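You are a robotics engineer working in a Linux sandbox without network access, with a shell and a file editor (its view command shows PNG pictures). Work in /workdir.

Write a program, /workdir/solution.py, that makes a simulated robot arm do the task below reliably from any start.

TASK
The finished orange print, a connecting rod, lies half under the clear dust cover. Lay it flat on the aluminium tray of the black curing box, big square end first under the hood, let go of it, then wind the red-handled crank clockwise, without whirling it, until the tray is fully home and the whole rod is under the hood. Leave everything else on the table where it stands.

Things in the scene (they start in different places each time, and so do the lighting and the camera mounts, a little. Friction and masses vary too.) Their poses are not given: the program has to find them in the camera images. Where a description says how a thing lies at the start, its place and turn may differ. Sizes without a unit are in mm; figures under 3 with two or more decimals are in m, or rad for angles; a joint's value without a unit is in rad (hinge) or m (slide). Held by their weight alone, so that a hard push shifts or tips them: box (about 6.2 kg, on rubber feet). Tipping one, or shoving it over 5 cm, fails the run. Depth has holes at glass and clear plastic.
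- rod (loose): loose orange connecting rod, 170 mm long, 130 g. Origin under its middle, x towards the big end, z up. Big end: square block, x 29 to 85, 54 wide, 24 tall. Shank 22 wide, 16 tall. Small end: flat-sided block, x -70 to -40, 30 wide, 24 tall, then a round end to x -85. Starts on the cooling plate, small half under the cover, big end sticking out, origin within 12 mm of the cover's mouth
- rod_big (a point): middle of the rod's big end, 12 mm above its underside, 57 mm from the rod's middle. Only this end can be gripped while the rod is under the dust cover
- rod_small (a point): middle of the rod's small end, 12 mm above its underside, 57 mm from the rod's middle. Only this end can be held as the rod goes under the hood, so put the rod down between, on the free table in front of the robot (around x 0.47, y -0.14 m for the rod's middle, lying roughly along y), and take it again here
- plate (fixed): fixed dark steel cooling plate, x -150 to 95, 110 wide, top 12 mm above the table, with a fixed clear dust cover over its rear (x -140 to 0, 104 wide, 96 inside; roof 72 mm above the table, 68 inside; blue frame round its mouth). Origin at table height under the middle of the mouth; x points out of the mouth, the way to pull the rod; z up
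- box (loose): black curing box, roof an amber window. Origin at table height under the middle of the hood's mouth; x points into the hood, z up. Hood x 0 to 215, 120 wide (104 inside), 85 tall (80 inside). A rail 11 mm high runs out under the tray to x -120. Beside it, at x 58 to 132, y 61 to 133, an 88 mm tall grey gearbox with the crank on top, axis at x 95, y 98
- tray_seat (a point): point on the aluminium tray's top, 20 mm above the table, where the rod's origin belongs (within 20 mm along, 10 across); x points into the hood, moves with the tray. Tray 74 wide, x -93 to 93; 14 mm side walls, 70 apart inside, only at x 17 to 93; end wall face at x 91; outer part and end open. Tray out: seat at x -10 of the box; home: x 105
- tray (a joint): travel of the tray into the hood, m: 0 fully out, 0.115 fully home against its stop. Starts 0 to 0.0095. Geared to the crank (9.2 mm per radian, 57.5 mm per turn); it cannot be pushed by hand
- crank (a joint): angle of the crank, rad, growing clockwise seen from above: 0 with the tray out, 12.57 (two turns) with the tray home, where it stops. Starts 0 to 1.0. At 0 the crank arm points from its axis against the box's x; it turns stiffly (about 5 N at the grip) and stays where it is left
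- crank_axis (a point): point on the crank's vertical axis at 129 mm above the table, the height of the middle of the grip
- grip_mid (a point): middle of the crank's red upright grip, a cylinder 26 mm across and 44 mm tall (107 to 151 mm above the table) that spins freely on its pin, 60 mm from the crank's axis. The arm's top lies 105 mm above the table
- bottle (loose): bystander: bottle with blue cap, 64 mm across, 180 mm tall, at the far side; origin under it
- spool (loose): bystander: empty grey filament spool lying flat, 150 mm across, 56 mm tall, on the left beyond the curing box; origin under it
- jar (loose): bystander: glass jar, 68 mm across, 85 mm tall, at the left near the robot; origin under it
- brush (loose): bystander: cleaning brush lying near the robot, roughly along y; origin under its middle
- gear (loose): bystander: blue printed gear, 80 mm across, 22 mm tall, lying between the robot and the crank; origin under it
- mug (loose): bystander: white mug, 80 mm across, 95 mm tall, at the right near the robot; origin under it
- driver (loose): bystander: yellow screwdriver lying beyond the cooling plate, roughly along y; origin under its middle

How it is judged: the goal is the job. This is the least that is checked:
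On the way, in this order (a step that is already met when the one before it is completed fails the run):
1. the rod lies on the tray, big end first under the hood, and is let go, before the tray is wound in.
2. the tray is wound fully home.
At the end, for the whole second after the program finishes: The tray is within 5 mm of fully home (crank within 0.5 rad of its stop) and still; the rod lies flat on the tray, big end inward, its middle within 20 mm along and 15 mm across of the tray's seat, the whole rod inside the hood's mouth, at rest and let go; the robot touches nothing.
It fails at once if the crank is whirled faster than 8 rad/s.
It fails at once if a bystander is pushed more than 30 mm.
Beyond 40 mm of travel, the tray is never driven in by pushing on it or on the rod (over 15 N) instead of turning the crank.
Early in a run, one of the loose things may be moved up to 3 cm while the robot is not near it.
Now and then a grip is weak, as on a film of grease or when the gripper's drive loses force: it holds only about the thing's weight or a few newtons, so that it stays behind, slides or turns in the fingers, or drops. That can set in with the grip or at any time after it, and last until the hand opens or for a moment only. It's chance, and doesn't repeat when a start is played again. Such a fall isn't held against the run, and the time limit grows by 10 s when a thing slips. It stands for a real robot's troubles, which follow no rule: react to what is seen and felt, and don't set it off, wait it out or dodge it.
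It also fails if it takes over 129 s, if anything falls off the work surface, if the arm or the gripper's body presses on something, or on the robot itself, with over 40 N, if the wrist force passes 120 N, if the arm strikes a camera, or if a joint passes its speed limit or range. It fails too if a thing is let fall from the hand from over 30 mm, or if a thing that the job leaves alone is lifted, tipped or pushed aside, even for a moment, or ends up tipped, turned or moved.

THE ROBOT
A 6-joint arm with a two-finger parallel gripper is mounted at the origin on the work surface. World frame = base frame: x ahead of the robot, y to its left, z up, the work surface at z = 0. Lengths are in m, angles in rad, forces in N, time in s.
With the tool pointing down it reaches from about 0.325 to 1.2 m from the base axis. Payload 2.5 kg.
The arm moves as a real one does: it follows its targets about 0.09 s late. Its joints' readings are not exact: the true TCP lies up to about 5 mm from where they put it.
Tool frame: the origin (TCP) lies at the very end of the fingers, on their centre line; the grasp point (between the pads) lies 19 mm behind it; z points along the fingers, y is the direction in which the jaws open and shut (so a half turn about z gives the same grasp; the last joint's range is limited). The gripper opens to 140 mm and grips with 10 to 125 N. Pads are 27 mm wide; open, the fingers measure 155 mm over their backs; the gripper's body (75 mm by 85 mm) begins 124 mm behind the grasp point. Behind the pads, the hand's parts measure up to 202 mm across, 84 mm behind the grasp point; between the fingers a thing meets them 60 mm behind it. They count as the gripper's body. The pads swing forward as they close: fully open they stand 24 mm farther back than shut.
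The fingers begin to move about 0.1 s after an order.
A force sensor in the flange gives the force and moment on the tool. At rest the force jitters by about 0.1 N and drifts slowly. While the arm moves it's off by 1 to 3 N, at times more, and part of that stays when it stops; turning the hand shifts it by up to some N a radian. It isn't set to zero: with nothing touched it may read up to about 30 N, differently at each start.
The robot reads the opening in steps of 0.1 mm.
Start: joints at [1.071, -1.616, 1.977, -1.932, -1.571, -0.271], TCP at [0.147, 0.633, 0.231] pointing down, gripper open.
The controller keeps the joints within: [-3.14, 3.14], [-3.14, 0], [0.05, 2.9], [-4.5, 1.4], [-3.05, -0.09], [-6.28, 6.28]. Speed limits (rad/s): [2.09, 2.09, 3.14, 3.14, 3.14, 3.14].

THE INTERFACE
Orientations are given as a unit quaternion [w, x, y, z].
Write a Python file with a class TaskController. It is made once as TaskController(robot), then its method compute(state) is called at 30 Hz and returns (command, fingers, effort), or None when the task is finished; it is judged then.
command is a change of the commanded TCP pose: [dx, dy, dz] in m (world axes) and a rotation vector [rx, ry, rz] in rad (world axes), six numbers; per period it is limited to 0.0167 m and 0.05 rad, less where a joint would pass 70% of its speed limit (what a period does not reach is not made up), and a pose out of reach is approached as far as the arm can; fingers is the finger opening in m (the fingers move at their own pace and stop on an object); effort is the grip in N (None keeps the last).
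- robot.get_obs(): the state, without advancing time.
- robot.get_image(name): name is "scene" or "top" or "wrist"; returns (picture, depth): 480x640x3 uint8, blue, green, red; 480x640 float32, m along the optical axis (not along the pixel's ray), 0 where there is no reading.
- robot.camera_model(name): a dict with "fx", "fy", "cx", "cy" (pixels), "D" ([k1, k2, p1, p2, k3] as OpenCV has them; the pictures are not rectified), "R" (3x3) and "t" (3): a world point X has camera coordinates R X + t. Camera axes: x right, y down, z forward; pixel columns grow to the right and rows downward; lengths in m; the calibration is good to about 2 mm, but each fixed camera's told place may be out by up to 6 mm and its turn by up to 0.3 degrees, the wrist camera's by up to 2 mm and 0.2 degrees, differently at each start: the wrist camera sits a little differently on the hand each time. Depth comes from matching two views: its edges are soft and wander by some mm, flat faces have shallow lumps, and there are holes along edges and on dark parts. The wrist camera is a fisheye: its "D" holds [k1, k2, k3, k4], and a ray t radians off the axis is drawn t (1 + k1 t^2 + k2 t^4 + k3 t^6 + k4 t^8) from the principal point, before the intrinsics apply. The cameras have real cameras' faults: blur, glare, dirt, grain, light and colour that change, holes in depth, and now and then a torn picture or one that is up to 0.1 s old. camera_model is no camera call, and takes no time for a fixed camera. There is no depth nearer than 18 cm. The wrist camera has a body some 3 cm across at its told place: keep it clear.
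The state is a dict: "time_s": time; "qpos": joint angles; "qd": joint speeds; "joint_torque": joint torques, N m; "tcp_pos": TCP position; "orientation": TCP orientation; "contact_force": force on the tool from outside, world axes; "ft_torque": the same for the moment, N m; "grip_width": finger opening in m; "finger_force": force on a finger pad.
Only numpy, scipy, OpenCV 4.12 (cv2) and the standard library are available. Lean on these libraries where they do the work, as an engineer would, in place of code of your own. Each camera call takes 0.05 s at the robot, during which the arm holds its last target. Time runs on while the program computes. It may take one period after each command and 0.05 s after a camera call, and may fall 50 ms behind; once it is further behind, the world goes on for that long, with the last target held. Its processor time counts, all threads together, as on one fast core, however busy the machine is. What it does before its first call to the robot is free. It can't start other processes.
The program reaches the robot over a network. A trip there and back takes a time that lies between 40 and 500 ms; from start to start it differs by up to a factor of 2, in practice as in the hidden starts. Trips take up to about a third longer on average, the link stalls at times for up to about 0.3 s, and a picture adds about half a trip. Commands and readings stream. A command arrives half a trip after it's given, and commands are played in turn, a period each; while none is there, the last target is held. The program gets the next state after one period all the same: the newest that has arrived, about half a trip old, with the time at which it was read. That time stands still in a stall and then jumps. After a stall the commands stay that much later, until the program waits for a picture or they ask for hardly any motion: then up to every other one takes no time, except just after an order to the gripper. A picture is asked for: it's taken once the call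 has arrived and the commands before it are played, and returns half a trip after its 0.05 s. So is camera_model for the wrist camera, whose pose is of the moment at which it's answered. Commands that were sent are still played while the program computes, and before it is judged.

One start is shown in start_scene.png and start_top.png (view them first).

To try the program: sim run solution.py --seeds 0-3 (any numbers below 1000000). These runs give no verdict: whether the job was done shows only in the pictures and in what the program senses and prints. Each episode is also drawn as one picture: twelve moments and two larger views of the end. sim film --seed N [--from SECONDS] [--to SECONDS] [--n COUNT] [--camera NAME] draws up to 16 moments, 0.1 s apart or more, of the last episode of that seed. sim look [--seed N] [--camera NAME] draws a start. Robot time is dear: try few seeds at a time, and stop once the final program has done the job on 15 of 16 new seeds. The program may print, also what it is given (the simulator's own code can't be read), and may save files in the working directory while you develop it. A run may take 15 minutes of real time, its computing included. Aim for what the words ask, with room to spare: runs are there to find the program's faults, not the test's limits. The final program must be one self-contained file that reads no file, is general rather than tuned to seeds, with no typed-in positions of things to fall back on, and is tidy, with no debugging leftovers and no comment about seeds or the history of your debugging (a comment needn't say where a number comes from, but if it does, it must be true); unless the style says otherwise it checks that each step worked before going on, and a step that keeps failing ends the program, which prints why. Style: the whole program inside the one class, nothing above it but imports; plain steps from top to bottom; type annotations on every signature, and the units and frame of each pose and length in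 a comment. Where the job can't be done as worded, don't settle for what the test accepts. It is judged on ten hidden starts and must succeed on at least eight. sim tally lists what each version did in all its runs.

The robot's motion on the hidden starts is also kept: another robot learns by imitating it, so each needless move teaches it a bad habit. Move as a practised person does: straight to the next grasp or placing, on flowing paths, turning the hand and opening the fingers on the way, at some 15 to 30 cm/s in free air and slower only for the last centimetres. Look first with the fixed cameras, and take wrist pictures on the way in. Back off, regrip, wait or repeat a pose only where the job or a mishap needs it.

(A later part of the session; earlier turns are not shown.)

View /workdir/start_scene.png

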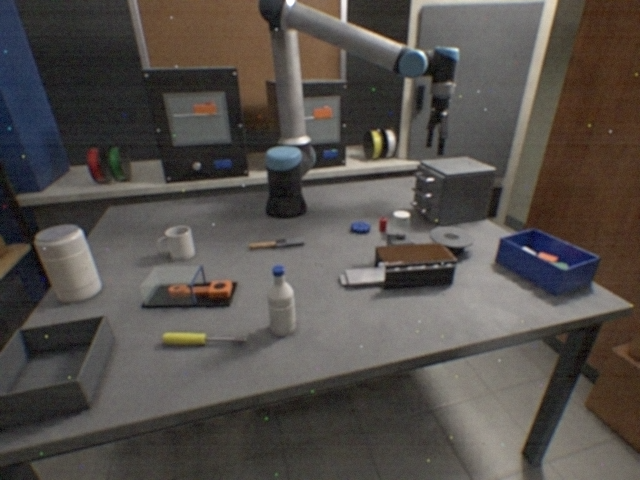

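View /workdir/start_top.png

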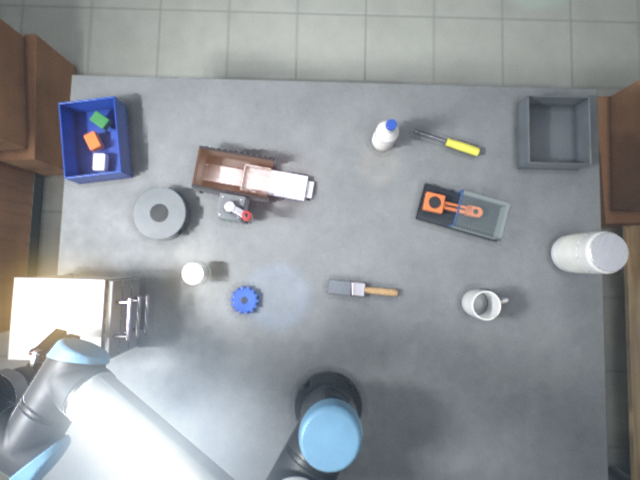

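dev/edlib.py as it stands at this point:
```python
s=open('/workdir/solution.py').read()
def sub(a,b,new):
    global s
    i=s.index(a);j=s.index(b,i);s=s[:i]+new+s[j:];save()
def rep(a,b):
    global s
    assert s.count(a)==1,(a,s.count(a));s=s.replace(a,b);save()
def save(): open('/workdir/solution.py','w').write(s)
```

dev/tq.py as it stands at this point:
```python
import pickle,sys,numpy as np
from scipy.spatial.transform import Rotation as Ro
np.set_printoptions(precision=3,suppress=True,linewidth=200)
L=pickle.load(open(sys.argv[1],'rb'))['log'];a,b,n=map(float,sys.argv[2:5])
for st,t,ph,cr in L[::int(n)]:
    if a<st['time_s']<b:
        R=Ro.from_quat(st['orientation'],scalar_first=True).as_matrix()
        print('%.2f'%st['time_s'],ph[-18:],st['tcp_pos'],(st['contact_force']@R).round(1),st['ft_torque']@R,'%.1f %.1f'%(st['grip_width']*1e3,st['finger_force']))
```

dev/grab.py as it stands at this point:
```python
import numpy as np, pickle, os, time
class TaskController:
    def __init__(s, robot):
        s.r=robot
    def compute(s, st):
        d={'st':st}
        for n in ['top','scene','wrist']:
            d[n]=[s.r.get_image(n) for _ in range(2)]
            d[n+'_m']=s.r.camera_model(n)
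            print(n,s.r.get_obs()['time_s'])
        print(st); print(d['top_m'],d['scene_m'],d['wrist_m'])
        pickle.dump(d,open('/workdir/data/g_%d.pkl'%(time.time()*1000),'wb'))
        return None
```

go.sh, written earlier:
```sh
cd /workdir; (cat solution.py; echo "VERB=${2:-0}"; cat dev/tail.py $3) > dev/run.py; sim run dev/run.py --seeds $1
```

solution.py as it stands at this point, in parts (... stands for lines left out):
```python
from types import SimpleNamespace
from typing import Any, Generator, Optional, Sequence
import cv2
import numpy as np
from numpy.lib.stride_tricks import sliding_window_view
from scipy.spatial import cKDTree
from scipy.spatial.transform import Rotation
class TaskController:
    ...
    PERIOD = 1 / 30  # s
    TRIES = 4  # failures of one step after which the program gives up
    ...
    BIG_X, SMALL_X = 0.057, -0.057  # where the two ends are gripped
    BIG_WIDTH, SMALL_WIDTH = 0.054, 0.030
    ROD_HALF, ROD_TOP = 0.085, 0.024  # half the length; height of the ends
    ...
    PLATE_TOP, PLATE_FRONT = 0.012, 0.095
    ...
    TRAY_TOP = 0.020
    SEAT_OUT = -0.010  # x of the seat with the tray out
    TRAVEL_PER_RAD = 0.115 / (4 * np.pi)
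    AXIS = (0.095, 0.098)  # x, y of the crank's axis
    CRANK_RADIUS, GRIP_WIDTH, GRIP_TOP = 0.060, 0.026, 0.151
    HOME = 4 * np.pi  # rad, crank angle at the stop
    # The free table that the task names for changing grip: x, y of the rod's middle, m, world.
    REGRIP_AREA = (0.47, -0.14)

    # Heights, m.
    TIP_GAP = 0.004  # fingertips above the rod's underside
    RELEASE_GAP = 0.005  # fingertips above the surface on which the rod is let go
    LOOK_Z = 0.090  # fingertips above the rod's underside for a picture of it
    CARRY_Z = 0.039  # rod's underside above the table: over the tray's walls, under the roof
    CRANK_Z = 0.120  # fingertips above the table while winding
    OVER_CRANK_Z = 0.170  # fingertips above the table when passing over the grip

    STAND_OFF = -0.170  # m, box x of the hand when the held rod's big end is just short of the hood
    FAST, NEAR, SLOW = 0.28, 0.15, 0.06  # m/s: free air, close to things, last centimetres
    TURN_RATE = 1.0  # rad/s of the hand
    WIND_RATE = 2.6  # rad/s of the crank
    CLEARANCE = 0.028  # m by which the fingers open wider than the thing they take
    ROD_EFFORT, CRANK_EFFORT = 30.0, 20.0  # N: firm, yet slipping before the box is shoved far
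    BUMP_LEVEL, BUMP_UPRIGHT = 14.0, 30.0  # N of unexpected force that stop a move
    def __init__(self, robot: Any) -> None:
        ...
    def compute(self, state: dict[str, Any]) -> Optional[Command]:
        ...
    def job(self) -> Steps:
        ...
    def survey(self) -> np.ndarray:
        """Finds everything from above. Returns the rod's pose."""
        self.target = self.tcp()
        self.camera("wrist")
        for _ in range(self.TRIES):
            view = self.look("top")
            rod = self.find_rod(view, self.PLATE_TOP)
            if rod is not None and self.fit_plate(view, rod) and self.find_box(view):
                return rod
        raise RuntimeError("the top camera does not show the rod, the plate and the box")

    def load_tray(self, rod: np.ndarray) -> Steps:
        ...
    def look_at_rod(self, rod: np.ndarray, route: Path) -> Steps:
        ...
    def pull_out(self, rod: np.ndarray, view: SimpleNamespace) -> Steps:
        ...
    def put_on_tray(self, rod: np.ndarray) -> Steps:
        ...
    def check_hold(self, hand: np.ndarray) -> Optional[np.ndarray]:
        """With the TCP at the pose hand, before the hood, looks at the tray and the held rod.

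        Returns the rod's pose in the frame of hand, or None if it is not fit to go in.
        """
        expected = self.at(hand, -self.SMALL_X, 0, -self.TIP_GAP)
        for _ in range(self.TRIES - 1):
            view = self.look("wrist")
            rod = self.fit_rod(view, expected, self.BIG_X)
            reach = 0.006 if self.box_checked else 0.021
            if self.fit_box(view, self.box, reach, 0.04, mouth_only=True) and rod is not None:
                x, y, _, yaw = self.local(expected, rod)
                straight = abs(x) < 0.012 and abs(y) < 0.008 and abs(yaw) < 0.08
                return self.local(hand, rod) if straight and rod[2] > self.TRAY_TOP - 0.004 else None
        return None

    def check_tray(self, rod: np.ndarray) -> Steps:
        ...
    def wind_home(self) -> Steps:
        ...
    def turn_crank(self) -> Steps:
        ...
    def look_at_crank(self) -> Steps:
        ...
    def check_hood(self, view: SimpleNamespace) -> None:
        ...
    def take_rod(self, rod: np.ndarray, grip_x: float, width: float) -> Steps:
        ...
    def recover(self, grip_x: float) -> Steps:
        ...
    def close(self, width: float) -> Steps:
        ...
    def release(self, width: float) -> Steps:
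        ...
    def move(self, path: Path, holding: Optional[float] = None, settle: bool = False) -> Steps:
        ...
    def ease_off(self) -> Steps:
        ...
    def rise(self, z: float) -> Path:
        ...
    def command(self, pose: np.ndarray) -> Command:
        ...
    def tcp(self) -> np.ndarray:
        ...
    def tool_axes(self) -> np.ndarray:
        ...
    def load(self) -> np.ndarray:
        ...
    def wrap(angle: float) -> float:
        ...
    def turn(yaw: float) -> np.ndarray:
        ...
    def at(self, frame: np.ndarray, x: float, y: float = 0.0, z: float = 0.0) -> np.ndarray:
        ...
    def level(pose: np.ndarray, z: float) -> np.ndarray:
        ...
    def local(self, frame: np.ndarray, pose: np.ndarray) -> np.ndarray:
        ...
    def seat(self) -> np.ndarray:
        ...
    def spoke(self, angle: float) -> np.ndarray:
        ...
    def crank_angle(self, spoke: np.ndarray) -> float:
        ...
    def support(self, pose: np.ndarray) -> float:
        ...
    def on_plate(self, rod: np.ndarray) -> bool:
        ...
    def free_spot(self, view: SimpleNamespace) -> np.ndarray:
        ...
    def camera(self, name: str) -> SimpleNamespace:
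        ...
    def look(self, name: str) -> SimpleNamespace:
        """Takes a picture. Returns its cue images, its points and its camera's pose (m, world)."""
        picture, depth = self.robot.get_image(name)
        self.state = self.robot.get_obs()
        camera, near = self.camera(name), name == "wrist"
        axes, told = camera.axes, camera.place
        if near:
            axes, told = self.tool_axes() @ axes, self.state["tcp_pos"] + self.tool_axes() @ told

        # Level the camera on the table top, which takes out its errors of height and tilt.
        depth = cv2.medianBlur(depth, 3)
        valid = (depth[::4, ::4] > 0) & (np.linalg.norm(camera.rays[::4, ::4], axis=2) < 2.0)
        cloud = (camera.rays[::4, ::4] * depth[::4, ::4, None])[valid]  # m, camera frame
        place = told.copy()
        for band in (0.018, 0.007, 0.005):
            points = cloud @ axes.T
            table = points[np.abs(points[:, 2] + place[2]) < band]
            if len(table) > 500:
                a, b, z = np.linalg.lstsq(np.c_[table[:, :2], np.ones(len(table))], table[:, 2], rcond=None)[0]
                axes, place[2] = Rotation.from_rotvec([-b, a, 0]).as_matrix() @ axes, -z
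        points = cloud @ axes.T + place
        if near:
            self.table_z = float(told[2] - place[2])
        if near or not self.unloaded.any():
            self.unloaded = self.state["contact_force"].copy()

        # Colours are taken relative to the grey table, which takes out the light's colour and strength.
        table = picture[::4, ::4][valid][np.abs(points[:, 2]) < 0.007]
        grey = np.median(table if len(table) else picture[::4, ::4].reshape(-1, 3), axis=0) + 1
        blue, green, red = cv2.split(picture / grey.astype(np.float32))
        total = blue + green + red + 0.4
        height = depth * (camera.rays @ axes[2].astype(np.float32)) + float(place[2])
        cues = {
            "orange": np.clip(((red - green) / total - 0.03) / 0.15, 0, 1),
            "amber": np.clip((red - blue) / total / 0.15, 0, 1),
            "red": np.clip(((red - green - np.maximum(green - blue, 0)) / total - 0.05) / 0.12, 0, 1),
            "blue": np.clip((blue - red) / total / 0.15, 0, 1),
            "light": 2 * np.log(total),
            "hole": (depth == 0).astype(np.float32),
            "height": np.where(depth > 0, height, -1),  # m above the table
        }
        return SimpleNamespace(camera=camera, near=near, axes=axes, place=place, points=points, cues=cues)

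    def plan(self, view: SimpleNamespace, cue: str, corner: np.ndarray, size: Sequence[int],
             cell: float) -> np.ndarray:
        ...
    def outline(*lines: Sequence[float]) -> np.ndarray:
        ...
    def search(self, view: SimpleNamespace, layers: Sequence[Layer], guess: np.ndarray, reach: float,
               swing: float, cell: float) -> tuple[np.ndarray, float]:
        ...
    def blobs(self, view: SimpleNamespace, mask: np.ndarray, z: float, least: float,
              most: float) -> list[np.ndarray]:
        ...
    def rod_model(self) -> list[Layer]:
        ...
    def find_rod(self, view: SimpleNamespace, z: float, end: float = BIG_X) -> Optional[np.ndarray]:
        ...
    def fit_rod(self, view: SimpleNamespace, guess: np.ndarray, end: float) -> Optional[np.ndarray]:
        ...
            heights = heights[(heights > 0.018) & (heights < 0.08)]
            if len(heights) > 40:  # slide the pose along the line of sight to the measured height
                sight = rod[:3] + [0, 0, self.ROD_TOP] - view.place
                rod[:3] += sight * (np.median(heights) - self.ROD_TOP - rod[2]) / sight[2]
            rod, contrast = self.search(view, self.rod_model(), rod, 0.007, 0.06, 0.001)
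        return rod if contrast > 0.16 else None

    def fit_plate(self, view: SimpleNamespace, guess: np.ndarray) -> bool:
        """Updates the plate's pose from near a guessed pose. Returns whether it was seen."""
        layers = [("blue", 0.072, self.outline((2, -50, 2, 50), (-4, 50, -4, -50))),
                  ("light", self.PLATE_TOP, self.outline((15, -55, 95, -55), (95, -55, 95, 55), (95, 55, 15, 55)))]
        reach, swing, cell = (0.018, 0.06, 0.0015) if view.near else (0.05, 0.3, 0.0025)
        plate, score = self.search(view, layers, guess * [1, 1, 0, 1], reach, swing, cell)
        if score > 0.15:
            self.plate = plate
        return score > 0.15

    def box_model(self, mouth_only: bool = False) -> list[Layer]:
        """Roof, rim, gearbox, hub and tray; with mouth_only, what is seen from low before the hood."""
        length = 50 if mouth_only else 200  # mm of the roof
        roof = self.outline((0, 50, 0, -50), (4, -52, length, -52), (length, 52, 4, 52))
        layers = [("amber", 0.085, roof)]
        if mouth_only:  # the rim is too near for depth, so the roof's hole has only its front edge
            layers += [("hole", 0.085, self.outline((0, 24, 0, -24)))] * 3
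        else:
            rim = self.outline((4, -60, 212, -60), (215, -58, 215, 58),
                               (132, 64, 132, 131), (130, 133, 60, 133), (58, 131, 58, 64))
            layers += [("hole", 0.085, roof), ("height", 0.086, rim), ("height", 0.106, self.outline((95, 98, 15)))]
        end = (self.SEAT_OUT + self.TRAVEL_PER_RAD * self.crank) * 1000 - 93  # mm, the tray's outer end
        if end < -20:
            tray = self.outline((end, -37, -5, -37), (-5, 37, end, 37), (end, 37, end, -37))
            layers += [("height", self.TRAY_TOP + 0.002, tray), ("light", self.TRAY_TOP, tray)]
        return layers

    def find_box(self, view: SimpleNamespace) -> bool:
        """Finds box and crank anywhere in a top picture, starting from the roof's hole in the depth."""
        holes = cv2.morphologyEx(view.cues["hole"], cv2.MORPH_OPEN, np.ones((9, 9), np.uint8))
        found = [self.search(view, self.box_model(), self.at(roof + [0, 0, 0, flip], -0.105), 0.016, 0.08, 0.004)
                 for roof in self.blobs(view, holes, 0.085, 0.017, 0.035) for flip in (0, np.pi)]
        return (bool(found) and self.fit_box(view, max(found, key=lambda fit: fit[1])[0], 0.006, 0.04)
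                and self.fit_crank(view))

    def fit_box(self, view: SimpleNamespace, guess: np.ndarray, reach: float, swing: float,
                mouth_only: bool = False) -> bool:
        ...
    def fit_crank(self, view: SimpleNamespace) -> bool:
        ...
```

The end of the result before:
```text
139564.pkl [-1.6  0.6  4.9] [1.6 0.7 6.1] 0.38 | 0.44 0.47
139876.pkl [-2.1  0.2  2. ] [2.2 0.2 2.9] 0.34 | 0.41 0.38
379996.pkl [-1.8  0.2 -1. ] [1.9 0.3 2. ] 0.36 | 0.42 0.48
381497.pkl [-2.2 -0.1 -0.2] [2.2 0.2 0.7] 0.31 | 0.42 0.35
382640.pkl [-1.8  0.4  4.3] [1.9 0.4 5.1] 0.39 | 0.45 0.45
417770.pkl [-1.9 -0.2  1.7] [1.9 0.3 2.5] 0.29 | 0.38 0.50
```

```bash
cd /workdir/dev; python3 - <<'E'
from edlib import *
rep("self.outline((0, 24, 0, -24)))] * 3","self.outline((-2, 24, -2, -24)))] * 3")
rep("0.006 if self.box_checked else 0.021","0.006 if self.box_checked else 0.030")
E
cd ..; cat > dev/brief.py <<'E'
import sys,re
sc={}
for l in sys.stdin:
    m=re.match(r'\s+[\d.]+ (top|wrist) (\w+) \[.*\] ([-\d.]+) crank',l)
    if m: sc.setdefault(m[1][0]+m[2],[]).append(m[3]);continue
    if 'printed' in l or 'drawn' in l: continue
    if 'peaks' in l: l='   '+l[l.index('{'):]
    if '.pkl' in l: l=l.rstrip()+'\n      '+' '.join(k+':'+','.join(x.lstrip('0') for x in v) for k,v in sc.items())+'\n';sc={}
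    print(l,end='')
E
sh dev/go.sh 2,4-10 | tee dev/last.txt | python3 dev/brief.py
```

```text
seed 2: ran (29.48 s, 0.12 s of it while the program computed)
   {'wrist_N': 55.06, 'joint_speed': 0.38}
    Done: the tray is home with the rod under the hood.
    /workdir/data/r_1799220482056.pkl crank 12.552075633260705
      torange:.36 tblue:.47 tamber:.33,.32 tred:.30,.28 worange:.35,.41,.37,.31,.38 wblue:.38 wamber:.30,.30,.35,.38 wred:.51,.55
seed 4: ran (32.02 s, 0.07 s of it while the program computed)
   {'wrist_N': 25.13, 'joint_speed': 0.33}
    Done: the tray is home with the rod under the hood.
    /workdir/data/r_1799220481699.pkl crank 12.545836019461351
      torange:.39 tblue:.50 tamber:.35,.34 tred:.30,.29 worange:.37,.47,.50,.35,.32 wblue:.39 wamber:.41,.37,.42,.38 wred:.47,.55
seed 5: ran (28.36 s, 0.07 s of it while the program computed)
   {'wrist_N': 20.38, 'joint_speed': 0.41}
    Done: the tray is home with the rod under the hood.
    /workdir/data/r_1799220481257.pkl crank 12.555901626435375
      torange:.37 tblue:.47 tamber:.31,.33 tred:.29,.31 worange:.34,.42,.50,.32,.31 wblue:.53 wamber:.42,.39,.40,.37 wred:.44,.52
seed 6: ran (29.69 s, 0.06 s of it while the program computed)
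   {'wrist_N': 18.62, 'joint_speed': 0.34}
    Done: the tray is home with the rod under the hood.
    /workdir/data/r_1799220481456.pkl crank 12.540257594505139
      torange:.37 tblue:.40 tamber:.33,.34 tred:.31,.32 worange:.35,.40,.45,.31,.33 wblue:.37 wamber:.41,.36,.38,.39 wred:.49,.53
seed 7: ran (30.72 s, 0.07 s of it while the program computed)
   {'wrist_N': 21.32, 'joint_speed': 0.37}
    Done: the tray is home with the rod under the hood.
    /workdir/data/r_1799220504676.pkl crank 12.540874921985436
      torange:.37 tblue:.53 tamber:.34,.33 tred:.25,.23 worange:.37,.46,.47,.36,.39 wblue:.47 wamber:.46,.40,.41,.39 wred:.51,.57
seed 8: ran (32.67 s, 0.09 s of it while the program computed)
   {'wrist_N': 30.2, 'joint_speed': 0.35}
    Done: the tray is home with the rod under the hood.
    /workdir/data/r_1799220506020.pkl crank 12.55060203674642
      torange:.35 tblue:.56 tamber:.35,.34 tred:.26,.30 worange:.34,.48,.50,.38,.37 wblue:.40 wamber:.40,.38,.40,.39 wred:.48,.55
seed 9: ran (3.23 s)
   {'wrist_N': 0.02, 'joint_speed': 0.0}
    Stopped at 0.0 s: the top camera does not show the rod, the plate and the box
    /workdir/data/r_1799220486815.pkl crank 0.5
      torange:.10,.15
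seed 10: ran (31.04 s, 0.07 s of it while the program computed)
   {'wrist_N': 20.79, 'joint_speed': 0.36}
    Done: the tray is home with the rod under the hood.
    /workdir/data/r_1799220505540.pkl crank 12.536315615640627
      torange:.43 tblue:.31 tamber:.34,.32 tred:.32,.31 worange:.37,.46,.49,.35,.35 wblue:.40 wamber:.38,.38,.38,.37 wred:.43,.53
8 run
```

```bash
cd /workdir; cat > dev/ld.py <<'E'
import pickle,glob,cv2,numpy as np,sys
sys.path.insert(0,'/workdir')
from solution import TaskController as T
np.set_printoptions(precision=3,suppress=True,linewidth=200)
class R:
    def __init__(s,d): s.d=d
    def get_image(s,n): return s.e['im']
    def get_obs(s): return s.e['o']
    def camera_model(s,n): return s.d['models'][n][0]
def load(f,C=T):
    d=pickle.load(open(f,'rb'));r=R(d);c=C(r);c.state=d['models']['wrist'][1];c.camera('wrist');return d,r,c
g=lambda x:cv2.cvtColor((np.clip(x,0,1)*255).astype('u1'),cv2.COLOR_GRAY2BGR)
E
cat > dev/pk.py <<'E'
from ld import *
for f in sys.argv[1:]:
    L=pickle.load(open(f,'rb'))['log'];f0=L[0][0]['contact_force'];out={};prev=None;k=0
    for st,t,ph,cr in L:
        if ph!=prev:k+=1;prev=ph
        out.setdefault((k,ph),[]).append((np.linalg.norm(st['contact_force']-f0),st['time_s'],*(st['contact_force']-f0)))
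    print(f[-10:],[(k[1][-20:],np.round(max(v),1).tolist()) for k,v in out.items() if max(v)[0]>11])
E
python3 dev/pk.py data/r_17992204[8]* data/r_17992205*; cd dev; python3 - <<'E'
from ld import *
d,r,c=load('../data/r_1799220486815.pkl');r.e=d['shots'][0];v=c.look('top')
cv2.imwrite('../pics/a.png',np.hstack([r.e['im'][0],g(v.cues['orange'])]))
E
```

View /workdir/pics/a.png

```text
481257.pkl [('l_out/take_rod/close', [18.5, 6.3, -4.0, 6.5, 16.9]), ('turn_crank', [14.6, 25.2, 11.9, -1.0, -8.4]), ('turn_crank/ease_off', [20.4, 25.3, 16.3, -0.8, -12.2]), ('release', [21.4, 25.3, 17.4, -1.0, -12.4])]
481456.pkl [('l_out/take_rod/close', [17.7, 6.6, -4.8, 4.0, 16.5]), ('pull_out/release', [19.5, 9.4, -4.4, 2.5, 18.8]), ('close', [13.7, 20.1, -8.4, 0.3, 10.9]), ('turn_crank', [11.2, 20.1, -7.4, 0.7, 8.4]), ('turn_crank/ease_off', [17.0, 26.4, 14.2, -0.7, -9.2]), ('release', [19.4, 26.4, 16.1, -0.7, -10.8])]
481699.pkl [('pull_out/release', [27.7, 10.5, -6.2, 4.6, 26.6]), ('turn_crank', [11.5, 28.4, 9.6, -1.6, -6.1]), ('turn_crank/ease_off', [18.3, 28.4, 15.0, -1.8, -10.3]), ('release', [22.2, 28.5, 18.0, -2.3, -12.8])]
482056.pkl [('l_out/take_rod/close', [17.8, 6.7, -3.7, 5.2, 16.7]), ('pull_out/release', [57.1, 9.6, -11.1, 7.4, 55.6]), ('turn_crank', [14.6, 26.2, 11.9, -2.0, -8.2]), ('turn_crank/ease_off', [21.5, 26.2, 17.2, -2.2, -12.6]), ('release', [25.1, 26.3, 20.1, -3.1, -14.6])]
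486815.pkl []
504676.pkl [('pull_out/release', [14.0, 9.6, -2.7, 2.6, 13.5]), ('turn_crank', [15.0, 22.0, 12.2, -4.7, -7.5]), ('turn_crank/ease_off', [20.8, 27.2, 17.0, -1.1, -12.0]), ('release', [23.0, 27.2, 18.5, -0.7, -13.7])]
505540.pkl [('pull_out/release', [14.1, 9.8, -4.7, 2.2, 13.1]), ('turn_crank', [21.6, 22.5, 15.0, -8.8, -12.8]), ('turn_crank/ease_off', [19.1, 27.5, 15.5, -0.9, -11.1]), ('release', [22.6, 27.6, 17.9, -1.4, -13.8])]
506020.pkl [('pull_out/release', [33.9, 10.7, -6.7, 6.4, 32.6]), ('turn_crank', [15.4, 29.0, 13.3, 1.1, -7.7]), ('turn_crank/ease_off', [20.9, 29.0, 17.7, 1.9, -10.9]), ('release', [26.0, 29.1, 21.2, 3.1, -14.8])]
```

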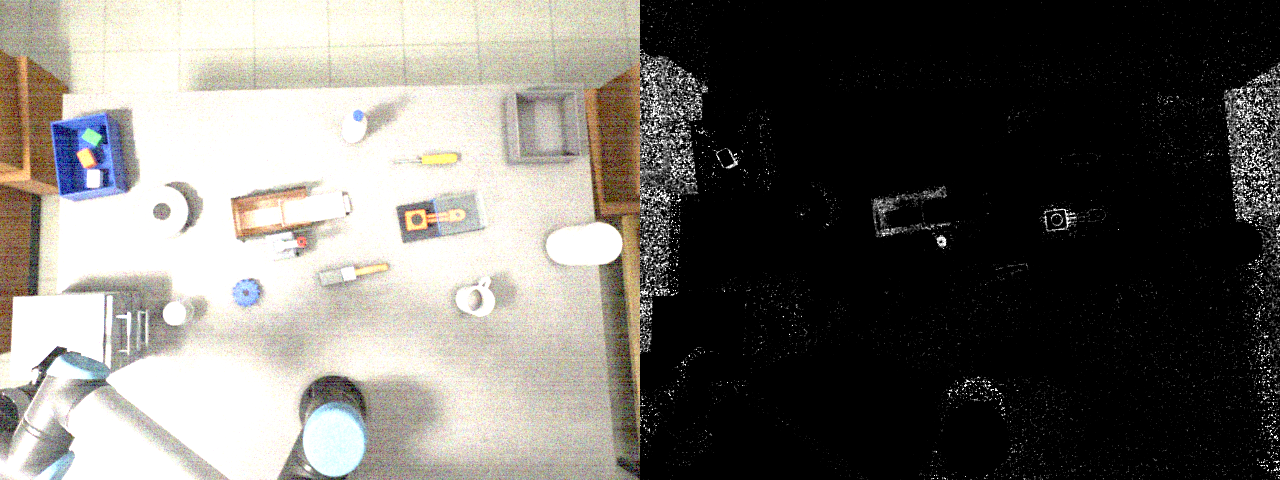

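```bash
cd /workdir; python3 dev/tq.py data/r_1799220482056.pkl 6.2 10 2; cd dev; python3 - <<'E'
from ld import *
for f in sorted(glob.glob('../data/r_17992204[8]*')+glob.glob('../data/r_17992205*')):
    d,r,c=load(f);o=[]
    for s in d['shots']:
        if s['n']=='wrist': r.e=s;c.look('wrist');o.append(c.table_z*1e3)
    print(f[-10:],np.array(o).round(1))
E
cd ..; cat > dev/grab.py <<'E'
import pickle, time, os
class TaskController:
    def __init__(s, robot):
        s.r=robot
    def compute(s, st):
        d=dict(im=s.r.get_image('top'),m=s.r.camera_model('top'),o=st)
        pickle.dump(d,open('/workdir/data/t_%d_%d.pkl'%(time.time()*1000,os.getpid()),'wb'))
E
sim run dev/grab.py --seeds 11-50 | tail -1
```

```text
6.24 _out/take_rod/move [ 0.531 -0.359  0.022] [-2.   0.6  6.4] [0.085 0.019 0.038] 82.0 0.0
6.31 out/take_rod/close [ 0.531 -0.359  0.018] [-1.8  0.7  6.3] [0.095 0.029 0.028] 82.0 0.0
6.38 out/take_rod/close [ 0.531 -0.359  0.015] [-1.5  0.2  6.2] [0.07  0.022 0.025] 82.0 0.0
6.43 out/take_rod/close [ 0.531 -0.359  0.014] [-1.7  0.4  5.8] [0.067 0.016 0.014] 82.0 0.0
6.50 out/take_rod/close [ 0.532 -0.359  0.014] [-2.1 -0.1  6. ] [0.078 0.02  0.027] 82.0 0.0
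6.58 out/take_rod/close [ 0.532 -0.359  0.014] [-2.   0.1  5.9] [0.075 0.024 0.028] 82.0 0.0
6.64 out/take_rod/close [ 0.532 -0.359  0.014] [-1.8 -0.1  5.7] [0.076 0.035 0.018] 68.0 0.0
6.71 out/take_rod/close [ 0.532 -0.359  0.014] [  2.3  -5.  -10.9] [2.024 1.194 0.156] 52.7 27.4
6.78 pull_out/move [ 0.532 -0.359  0.014] [-1.6  0.5  3.7] [ 0.051 -0.007  0.007] 52.5 31.4
6.84 pull_out/move [ 0.532 -0.359  0.014] [-1.6  0.5  3.6] [ 0.058 -0.026  0.011] 52.5 31.3
6.91 pull_out/move [ 0.532 -0.359  0.014] [-1.6  0.6  3.6] [ 0.065 -0.017  0.014] 52.5 31.3
6.97 pull_out/move [ 0.532 -0.359  0.014] [-1.7  0.6  3.6] [ 0.057 -0.001  0.015] 52.5 31.3
7.03 pull_out/move [ 0.532 -0.359  0.014] [-1.8  0.7  5.2] [-0.065 -0.079 -0.001] 52.5 31.2
7.10 pull_out/move [ 0.532 -0.359  0.014] [-1.8  0.1  7.3] [0.059 0.046 0.013] 52.5 31.1
7.17 pull_out/move [ 0.531 -0.359  0.015] [-1.6  0.4  7.6] [0.103 0.076 0.021] 52.5 31.1
7.23 pull_out/move [ 0.532 -0.358  0.017] [-2.6  0.   7.5] [0.096 0.017 0.028] 52.5 31.1
7.31 pull_out/move [ 0.532 -0.356  0.02 ] [-3.1  0.5  7. ] [ 0.082 -0.081  0.034] 52.5 31.1
7.38 pull_out/move [ 0.534 -0.352  0.022] [-2.9  0.2  6.6] [ 0.067 -0.117  0.023] 52.5 31.1
7.44 pull_out/move [ 0.536 -0.345  0.023] [-3.3  0.5  6.9] [ 0.071 -0.032  0.039] 52.5 31.1
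7.51 pull_out/move [ 0.539 -0.336  0.023] [-2.3  1.   7.7] [0.083 0.058 0.039] 52.5 31.1
7.58 pull_out/move [ 0.542 -0.326  0.023] [-1.9  1.3  6.8] [0.08  0.088 0.037] 52.5 31.1
7.64 pull_out/move [ 0.545 -0.317  0.023] [-2.2  0.6  7.1] [0.074 0.094 0.029] 52.5 31.1
7.71 pull_out/move [ 0.548 -0.307  0.023] [-2.3  0.4  7.8] [0.084 0.088 0.04 ] 52.5 31.1
7.78 pull_out/move [ 0.551 -0.298  0.023] [-1.3 -0.4  7.9] [0.08  0.092 0.018] 52.5 31.1
7.84 pull_out/move [ 0.554 -0.288  0.023] [-3.4 -0.   8. ] [0.09  0.082 0.032] 52.5 31.1
7.91 pull_out/move [ 0.557 -0.279  0.023] [-2.8  0.1  7.2] [0.087 0.094 0.047] 52.5 31.1
7.97 pull_out/move [ 0.56  -0.269  0.023] [-2.2  0.4  7. ] [0.031 0.11  0.022] 52.5 31.1
8.04 pull_out/move [ 0.562 -0.26   0.023] [-1.   0.6  7.1] [-0.015  0.126  0.024] 52.5 31.1
8.10 pull_out/move [ 0.563 -0.251  0.023] [-2.   1.8  6.1] [-0.     0.13   0.029] 52.5 31.1
8.18 pull_out/move [ 0.561 -0.24   0.023] [-2.1  1.   7.3] [0.003 0.113 0.011] 52.5 31.1
8.24 pull_out/move [ 0.559 -0.231  0.023] [-1.7  0.4  7.1] [0.054 0.019 0.033] 52.5 30.5
8.31 pull_out/move [ 0.556 -0.221  0.023] [-1.7  0.4  7.6] [0.081 0.004 0.028] 53.4 14.2
8.36 pull_out/move [ 0.554 -0.214  0.023] [-2.2  0.1  6.9] [ 0.058 -0.001  0.028] 53.4 12.3
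8.44 pull_out/move [ 0.55  -0.202  0.023] [-2.4  1.6  7. ] [ 0.073 -0.014  0.009] 53.5 12.0
8.51 pull_out/move [ 0.548 -0.193  0.023] [-2.2  0.5  7.1] [ 0.067 -0.006  0.022] 53.5 12.0
8.57 pull_out/move [ 0.545 -0.184  0.023] [-2.3  1.   7.2] [ 0.054 -0.017  0.02 ] 53.5 12.0
8.63 pull_out/move [ 0.542 -0.175  0.023] [-2.5  1.3  7.2] [ 0.063 -0.01   0.027] 53.5 12.0
8.71 pull_out/move [ 0.539 -0.164  0.023] [-2.   1.4 11.3] [-0.029  0.454  0.027] 52.1 39.0
8.77 pull_out/move [ 0.536 -0.156  0.023] [-2.1  0.4  7.7] [0.078 0.082 0.045] 52.1 38.8
8.84 pull_out/move [ 0.533 -0.145  0.023] [-2.2  0.1  6.6] [0.086 0.088 0.029] 52.1 38.8
8.91 pull_out/move [ 0.53  -0.135  0.023] [-2.3  0.2  7.2] [0.097 0.092 0.035] 52.1 38.8
8.97 pull_out/move [ 0.528 -0.127  0.023] [-2.1  0.3  7.6] [0.083 0.089 0.014] 52.1 38.8
9.04 pull_out/move [ 0.524 -0.116  0.023] [-2.   0.4  7.1] [0.098 0.088 0.028] 52.1 38.8
9.11 pull_out/move [ 0.521 -0.107  0.023] [-2.   0.   7.3] [0.112 0.12  0.015] 52.1 38.8
9.17 pull_out/move [ 0.519 -0.099  0.023] [-2.2  0.6  7.4] [0.151 0.175 0.039] 52.1 38.8
9.24 pull_out/move [ 0.517 -0.091  0.022] [-0.4  0.1  7.4] [0.2   0.266 0.036] 52.1 38.8
9.29 pull_out/move [ 0.516 -0.088  0.02 ] [-1.   0.   6.7] [0.181 0.25  0.016] 52.1 38.8
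9.38 pull_out/move [ 0.515 -0.085  0.016] [-1.2 -0.1  6.4] [0.11  0.149 0.021] 52.1 38.8
9.44 pull_out/move [ 0.515 -0.085  0.012] [-0.1  0.4  1.1] [ 0.205 -0.136  0.079] 52.1 39.3
9.50 pull_out/release [ 0.515 -0.085  0.009] [-0.5  0.3  2. ] [ 0.088 -0.134  0.046] 52.1 39.3
9.57 pull_out/release [ 0.515 -0.085  0.006] [-0.5  0.4  1.9] [ 0.045 -0.137  0.033] 52.1 39.3
9.63 pull_out/release [ 0.516 -0.085  0.004] [  2.9 -12.3 -49.8] [5.471 1.056 0.484] 52.1 43.8
9.70 pull_out/release [ 0.517 -0.086  0.004] [  2.3 -10.8 -49.4] [5.26  0.836 0.51 ] 52.1 43.7
9.77 pull_out/release [ 0.517 -0.086  0.004] [  2.5 -10.8 -48.5] [5.244 0.826 0.501] 52.1 43.6
9.84 pull_out/release [ 0.517 -0.086  0.004] [-1.8 -0.3  6.5] [ 0.185 -0.     0.032] 58.1 0.0
9.91 look_at_rod/move [ 0.515 -0.085  0.003] [-2.1  0.2  6.4] [0.146 0.035 0.023] 74.5 0.0
9.97 look_at_rod/move [ 0.515 -0.085  0.002] [-2.1  0.7  6.1] [0.098 0.035 0.018] 81.9 0.0
481257.pkl [-1.9 -2.  -2.8 -2.  -2. ]
481456.pkl [0.8 1.5 0.5 1.8 2.2]
481699.pkl [-5.3 -4.  -5.1 -5.3 -5. ]
482056.pkl [-2.7 -2.  -2.4 -2.2 -1.9]
486815.pkl []
504676.pkl [-0.6 -0.1 -1.1 -0.6 -0.1]
505540.pkl [-1.3 -0.7 -2.  -1.  -0.4]
506020.pkl [-3.5 -2.4 -2.9 -2.5 -2.4]
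40 run
```

```bash
cd /workdir/dev; python3 - <<'E'
from edlib import *
rep("RELEASE_GAP = 0.005","RELEASE_GAP = 0.006")
rep('''            rod = self.find_rod(view, self.PLATE_TOP)
            if rod is not None and self.fit_plate(view, rod) and self.find_box(view):
                return rod
        raise RuntimeError("the top camera does not show the rod, the plate and the box")''','''            if self.find_plate(view) and self.find_box(view):
                mouth = self.level(self.plate, self.PLATE_TOP)
                rod = self.fit_rod(view, mouth, self.BIG_X)
                return mouth if rod is None else rod  # the wrist camera will look again
        raise RuntimeError("the top camera does not show the cooling plate and the curing box")''')
rep('''        height = depth * (camera''','''        clipped = np.clip((picture[..., 2] - np.float32(225)) / 20, 0, 1)  # overexposed orange looks yellow
        orange = np.maximum(red - green, 0.8 * clipped * (red - blue))
        height = depth * (camera''')
rep('''np.clip(((red - green) / total - 0.03)''','''np.clip((orange / total - 0.03)''')
sub("    def fit_plate(","    def box_model",'''    def clear_panes(self, view: SimpleNamespace, z: float, least: float, most: float) -> list[np.ndarray]:
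        """Poses, both ways round, of the holes in the depth of least to most m^2 at height z (m)."""
        holes = cv2.morphologyEx(view.cues["hole"], cv2.MORPH_OPEN, np.ones((13, 13), np.uint8))
        return [pane + [0, 0, 0, flip] for pane in self.blobs(view, holes, z, least, most) for flip in (0, np.pi)]

    def plate_model(self) -> list[Layer]:
        """The cover's blue frame and the open part of the plate."""
        return [("blue", 0.072, self.outline((2, -50, 2, 50), (-4, 50, -4, -50))),
                ("light", self.PLATE_TOP, self.outline((15, -55, 95, -55), (95, -55, 95, 55), (95, 55, 15, 55)))]

    def find_plate(self, view: SimpleNamespace) -> bool:
        """Finds the plate anywhere in a top picture, starting from the cover's hole in the depth."""
        layers = self.plate_model() + [("hole", 0.072, self.outline((-140, -52, -5, -52), (-5, 52, -140, 52)))]
        found = [self.search(view, layers, self.at(cover, 0.07), 0.033, 0.2, 0.003)
                 for cover in self.clear_panes(view, 0.06, 0.011, 0.024)]
        return bool(found) and self.fit_plate(view, max(found, key=lambda fit: fit[1])[0])

    def fit_plate(self, view: SimpleNamespace, guess: np.ndarray) -> bool:
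        """Updates the plate's pose from near a guessed pose. Returns whether it was seen."""
        reach, cell = (0.018, 0.0015) if view.near else (0.005, 0.0025)
        plate, contrast = self.search(view, self.plate_model(), guess, reach, 0.05, cell)
        if contrast < 0.15:
            return False
        self.plate = plate
        return True

''')
sub('''        holes = cv2.morphologyEx(view.cues["hole"], cv2.MORPH_OPEN, np.ones((9''',"        return (bool(found) and self.fit_box",'''        found = [self.search(view, self.box_model(), self.at(roof, -0.105), 0.028, 0.16, 0.004)
                 for roof in self.clear_panes(view, 0.085, 0.017, 0.035)]
''')
E
cat > sv.py <<'E'
from ld import *
import time
cv2.setNumThreads(1)
class C(T):
    def search(s,v,l,*a):
        r=super().search(v,l,*a);s.sc.append((l[0][0][0],r[1]));return r
fs=sorted(glob.glob('../data/t_*'));ds=[pickle.load(open(f,'rb')) for f in fs]
d=pickle.load(open('../data/r_1799220486815.pkl','rb'));ds+=[dict(im=s['im'],m=d['models']['top'][0],o=s['o']) for s in d['shots'][:2]]
ims=[];S=[]
for i,e in enumerate(ds):
    r=R(dict(models={'top':(e['m'],)}));r.e=e;c=C(r);c.sc=[];c.state=e['o'];c.cameras['wrist']=0;t=time.process_time()
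    try: rod=c.survey()
    except RuntimeError: print(i,'FAIL',c.sc[:12]);continue
    t=time.process_time()-t;v=c.look('top');sc=' '.join('%s%.2f'%x for x in c.sc);f=c.find_rod(v,.012)
    P=v.points;b=P[(P[:,2]>.14)&(P[:,2]<.2)&(P[:,0]>.65)&(abs(P[:,1]+.1)<.2)][:,:2].mean(0)
    dist=min(np.linalg.norm(c.at(c.box,x)[:2]-b) for x in (-.17,-.12,-.07))
    print(i,c.local(c.plate,rod)[[0,1,3]],c.box[[0,1,3]],'%.2f'%c.crank,sc,'t%.2f'%t,'bottle %.3f'%dist,None if f is None else np.abs(f-rod).max().round(3))
    ims.append(cv2.resize(e['im'][0][100:330,170:540],None,fx=.75,fy=.75))
cv2.imwrite('../pics/a.png',np.vstack([np.hstack(ims[i:i+6]) for i in range(0,len(ims)-5,6)]))
E
python3 sv.py
```

View /workdir/pics/a.png

```text
0 [0.006 0.005 0.007] [0.563 0.129 1.405] 0.10 b0.32 b0.18 b0.29 b0.26 b0.28 a0.42 a0.26 a0.40 a0.33 r0.45 r0.34 o0.31 t0.09 bottle 0.280 0.003
1 [0.004 0.004 0.005] [0.527 0.059 1.336] 0.67 b0.34 b0.15 b0.24 b0.25 b0.33 a0.36 a0.21 a0.34 a0.29 r0.32 r0.26 o0.24 t0.04 bottle 0.288 None
2 [-0.002 -0.    -0.043] [0.664 0.142 1.75 ] 0.64 b0.43 b0.20 b0.40 a0.37 a0.22 a0.35 a0.31 r0.43 r0.32 o0.42 t0.03 bottle 0.122 0.008
3 [0.003 0.007 0.043] [0.62  0.127 1.454] 0.09 b0.46 b0.19 b0.24 b0.26 b0.46 a0.42 a0.24 a0.37 a0.30 r0.41 r0.28 o0.39 t0.04 bottle 0.221 0.008
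4 [-0.002  0.003  0.057] [0.669 0.157 1.342] 0.56 b0.35 b0.20 b0.28 a0.41 a0.24 a0.38 a0.34 r0.40 r0.30 o0.32 t0.03 bottle 0.211 0.002
5 [0. 0. 0.] [0.634 0.119 1.359] 0.88 b0.38 b0.15 b0.26 b0.23 b0.37 a0.42 a0.24 a0.39 a0.33 r0.38 r0.29 o0.15 t0.03 bottle 0.222 None
6 [-0.008  0.006  0.009] [0.615 0.137 1.497] 0.18 b0.38 b0.21 b0.25 b0.24 b0.28 a0.40 a0.24 a0.35 a0.29 r0.41 r0.30 o0.35 t0.03 bottle 0.223 0.009
7 [ 0.002 -0.008  0.006] [0.629 0.121 1.506] 0.05 b0.52 b0.21 b0.26 b0.25 b0.51 a0.46 a0.26 a0.42 a0.36 r0.36 r0.24 o0.41 t0.04 bottle 0.194 0.002
8 [-0.007  0.006  0.003] [0.564 0.192 1.351] 0.41 b0.32 b0.25 b0.19 a0.43 a0.24 a0.39 a0.33 r0.41 r0.31 o0.36 t0.03 bottle 0.263 0.003
9 [ 0.001  0.001 -0.021] [0.647 0.075 1.583] 0.32 b0.50 b0.24 b0.24 b0.23 b0.47 a0.45 a0.27 a0.39 a0.36 r0.45 r0.35 o0.39 t0.04 bottle 0.156 0.006
10 [0.004 0.001 0.02 ] [0.687 0.153 1.362] 0.99 b0.43 b0.13 b0.53 a0.40 a0.25 a0.37 a0.33 r0.40 r0.30 o0.36 t0.03 bottle 0.153 0.006
11 [-0.009 -0.001 -0.051] [0.621 0.132 1.646] 0.48 b0.48 b0.21 b0.25 b0.27 b0.45 a0.43 a0.25 a0.40 a0.35 r0.39 r0.26 o0.35 t0.04 bottle 0.165 0.005
12 [ 0.001 -0.005 -0.016] [0.602 0.113 1.37 ] 0.05 b0.35 b0.13 b0.39 a0.41 a0.23 a0.37 a0.32 r0.38 r0.23 o0.38 t0.03 bottle 0.211 0.0
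13 [ 0.001  0.004 -0.004] [0.546 0.135 1.574] 0.92 b0.46 b0.15 b0.27 b0.29 b0.55 a0.41 a0.25 a0.38 a0.33 r0.43 r0.32 o0.33 t0.04 bottle 0.246 0.001
14 [-0.008 -0.008  0.034] [0.534 0.113 1.506] 0.33 b0.47 b0.23 b0.24 b0.25 b0.44 a0.44 a0.24 a0.40 a0.34 r0.42 r0.31 o0.39 t0.04 bottle 0.260 0.01
15 [-0.001 -0.005 -0.012] [0.602 0.091 1.67 ] 0.95 b0.42 b0.17 b0.42 a0.41 a0.26 a0.36 a0.31 r0.43 r0.34 o0.42 t0.03 bottle 0.171 0.008
16 [-0.004  0.004 -0.041] [0.644 0.147 1.483] 0.86 b0.40 b0.12 b0.24 b0.28 b0.50 a0.41 a0.25 a0.36 a0.31 r0.42 r0.31 o0.36 t0.03 bottle 0.209 0.005
17 [-0.009 -0.005  0.008] [0.581 0.111 1.457] 0.99 b0.45 b0.19 b0.45 a0.41 a0.23 a0.38 a0.32 r0.41 r0.29 o0.38 t0.03 bottle 0.243 0.005
18 [-0.001  0.004  0.028] [0.644 0.165 1.344] 0.85 b0.49 b0.21 b0.47 a0.42 a0.25 a0.39 a0.34 r0.33 r0.24 o0.37 t0.03 bottle 0.172 0.005
19 [-0.003  0.002  0.012] [0.548 0.097 1.614] 0.88 b0.27 b0.24 b0.32 b0.13 b0.34 a0.45 a0.25 a0.42 a0.36 r0.43 r0.33 o0.42 t0.04 bottle 0.235 0.009
20 [ 0.005 -0.001  0.053] [0.655 0.009 1.562] 0.72 b0.38 b0.18 b0.25 b0.24 b0.44 a0.42 a0.25 a0.39 a0.34 r0.43 r0.33 o0.34 t0.04 bottle 0.118 0.013
21 [ 0.003 -0.     0.003] [0.573 0.165 1.482] 0.59 b0.26 b0.25 b0.50 b0.20 b0.50 a0.42 a0.23 a0.39 a0.33 r0.47 r0.36 o0.42 t0.04 bottle 0.292 0.003
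22 [-0.004  0.004 -0.05 ] [0.561 0.151 1.45 ] 0.10 b0.33 b0.20 b0.31 a0.45 a0.27 a0.44 a0.38 r0.45 r0.35 o0.42 t0.03 bottle 0.254 0.005
23 [-0.001  0.007  0.023] [0.588 0.114 1.648] 0.76 b0.45 b0.21 b0.24 b0.27 b0.38 a0.42 a0.25 a0.38 a0.32 r0.43 r0.33 o0.38 t0.03 bottle 0.154 0.005
24 [ 0.003  0.009 -0.025] [0.634 0.095 1.79 ] 0.96 b0.48 b0.22 b0.23 b0.25 b0.47 a0.43 a0.25 a0.40 a0.35 r0.44 r0.35 o0.40 t0.04 bottle 0.123 0.008
25 [-0.006 -0.009 -0.013] [0.576 0.1   1.522] 0.64 b0.44 b0.22 b0.22 b0.24 b0.39 a0.39 a0.22 a0.36 a0.32 r0.43 r0.31 o0.42 t0.04 bottle 0.282 0.003
26 [-0.007 -0.007  0.018] [0.599 0.083 1.668] 0.24 b0.40 b0.12 b0.50 a0.36 a0.24 a0.34 a0.29 r0.38 r0.24 o0.27 t0.03 bottle 0.146 0.007
27 [-0.003 -0.005 -0.055] [0.622 0.063 1.632] 0.73 b0.42 b0.18 b0.23 b0.26 b0.42 a0.42 a0.26 a0.38 a0.34 r0.45 r0.35 o0.38 t0.03 bottle 0.145 0.002
28 [-0.     0.003 -0.031] [0.621 0.12  1.353] 0.63 b0.41 b0.12 b0.26 b0.27 b0.51 a0.42 a0.25 a0.40 a0.35 r0.43 r0.32 o0.40 t0.03 bottle 0.163 0.007
29 [ 0.004 -0.     0.014] [0.583 0.146 1.473] 0.22 b0.30 b0.18 b0.24 b0.22 b0.24 a0.39 a0.25 a0.35 a0.30 r0.45 r0.36 o0.46 t0.03 bottle 0.246 0.013
30 [-0.004  0.     0.043] [0.664 0.089 1.73 ] 0.33 b0.41 b0.20 b0.38 a0.35 a0.18 a0.32 a0.27 r0.35 r0.28 o0.42 t0.03 bottle 0.058 0.001
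31 [-0.007 -0.005  0.036] [0.571 0.142 1.665] 0.63 b0.47 b0.20 b0.26 b0.28 b0.45 a0.44 a0.26 a0.40 a0.34 r0.44 r0.32 o0.39 t0.03 bottle 0.243 0.009
32 [-0.003 -0.001  0.042] [0.559 0.106 1.743] 0.27 b0.38 b0.14 b0.24 b0.24 b0.41 a0.44 a0.26 a0.40 a0.35 r0.45 r0.32 o0.38 t0.03 bottle 0.224 0.007
33 [ 0.001  0.002 -0.01 ] [0.608 0.071 1.801] 0.93 b0.46 b0.17 b0.48 a0.42 a0.24 a0.39 a0.33 r0.45 r0.33 o0.41 t0.03 bottle 0.191 0.005
34 [-0.003  0.003  0.036] [0.597 0.148 1.726] 0.72 b0.35 b0.19 b0.25 b0.25 b0.33 a0.42 a0.25 a0.38 a0.35 r0.43 r0.32 o0.42 t0.04 bottle 0.197 0.008
35 [-0.002  0.004 -0.002] [0.591 0.089 1.63 ] 0.78 b0.49 b0.22 b0.25 b0.27 b0.48 a0.43 a0.24 a0.39 a0.36 r0.45 r0.34 o0.40 t0.04 bottle 0.201 0.001
36 [-0.001 -0.008  0.028] [0.635 0.154 1.371] 0.56 b0.50 b0.23 b0.49 a0.39 a0.22 a0.37 a0.32 r0.41 r0.30 o0.40 t0.03 bottle 0.211 0.007
37 [-0.002 -0.008  0.005] [0.615 0.112 1.628] 0.39 b0.52 b0.20 b0.23 b0.28 b0.52 a0.45 a0.25 a0.41 a0.35 r0.39 r0.25 o0.38 t0.03 bottle 0.208 0.001
38 [ 0.003 -0.006 -0.041] [0.56  0.096 1.663] 0.48 b0.23 b0.23 b0.40 b0.14 b0.45 a0.42 a0.26 a0.38 a0.33 r0.46 r0.34 o0.40 t0.04 bottle 0.246 0.008
39 [-0.003 -0.002 -0.021] [0.618 0.138 1.814] 0.35 b0.43 b0.21 b0.41 a0.43 a0.25 a0.40 a0.34 r0.44 r0.31 o0.42 t0.03 bottle 0.215 0.007
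40 [0. 0. 0.] [0.582 0.055 1.706] -0.00 b0.43 b0.20 b0.39 a0.36 a0.22 a0.33 a0.29 r0.36 r0.25 o0.12 t0.03 bottle 0.205 None
41 [0. 0. 0.] [0.583 0.056 1.708] 0.00 b0.45 b0.20 b0.22 b0.23 b0.40 a0.37 a0.23 a0.33 a0.28 r0.32 r0.23 o0.13 t0.03 bottle 0.204 None
```

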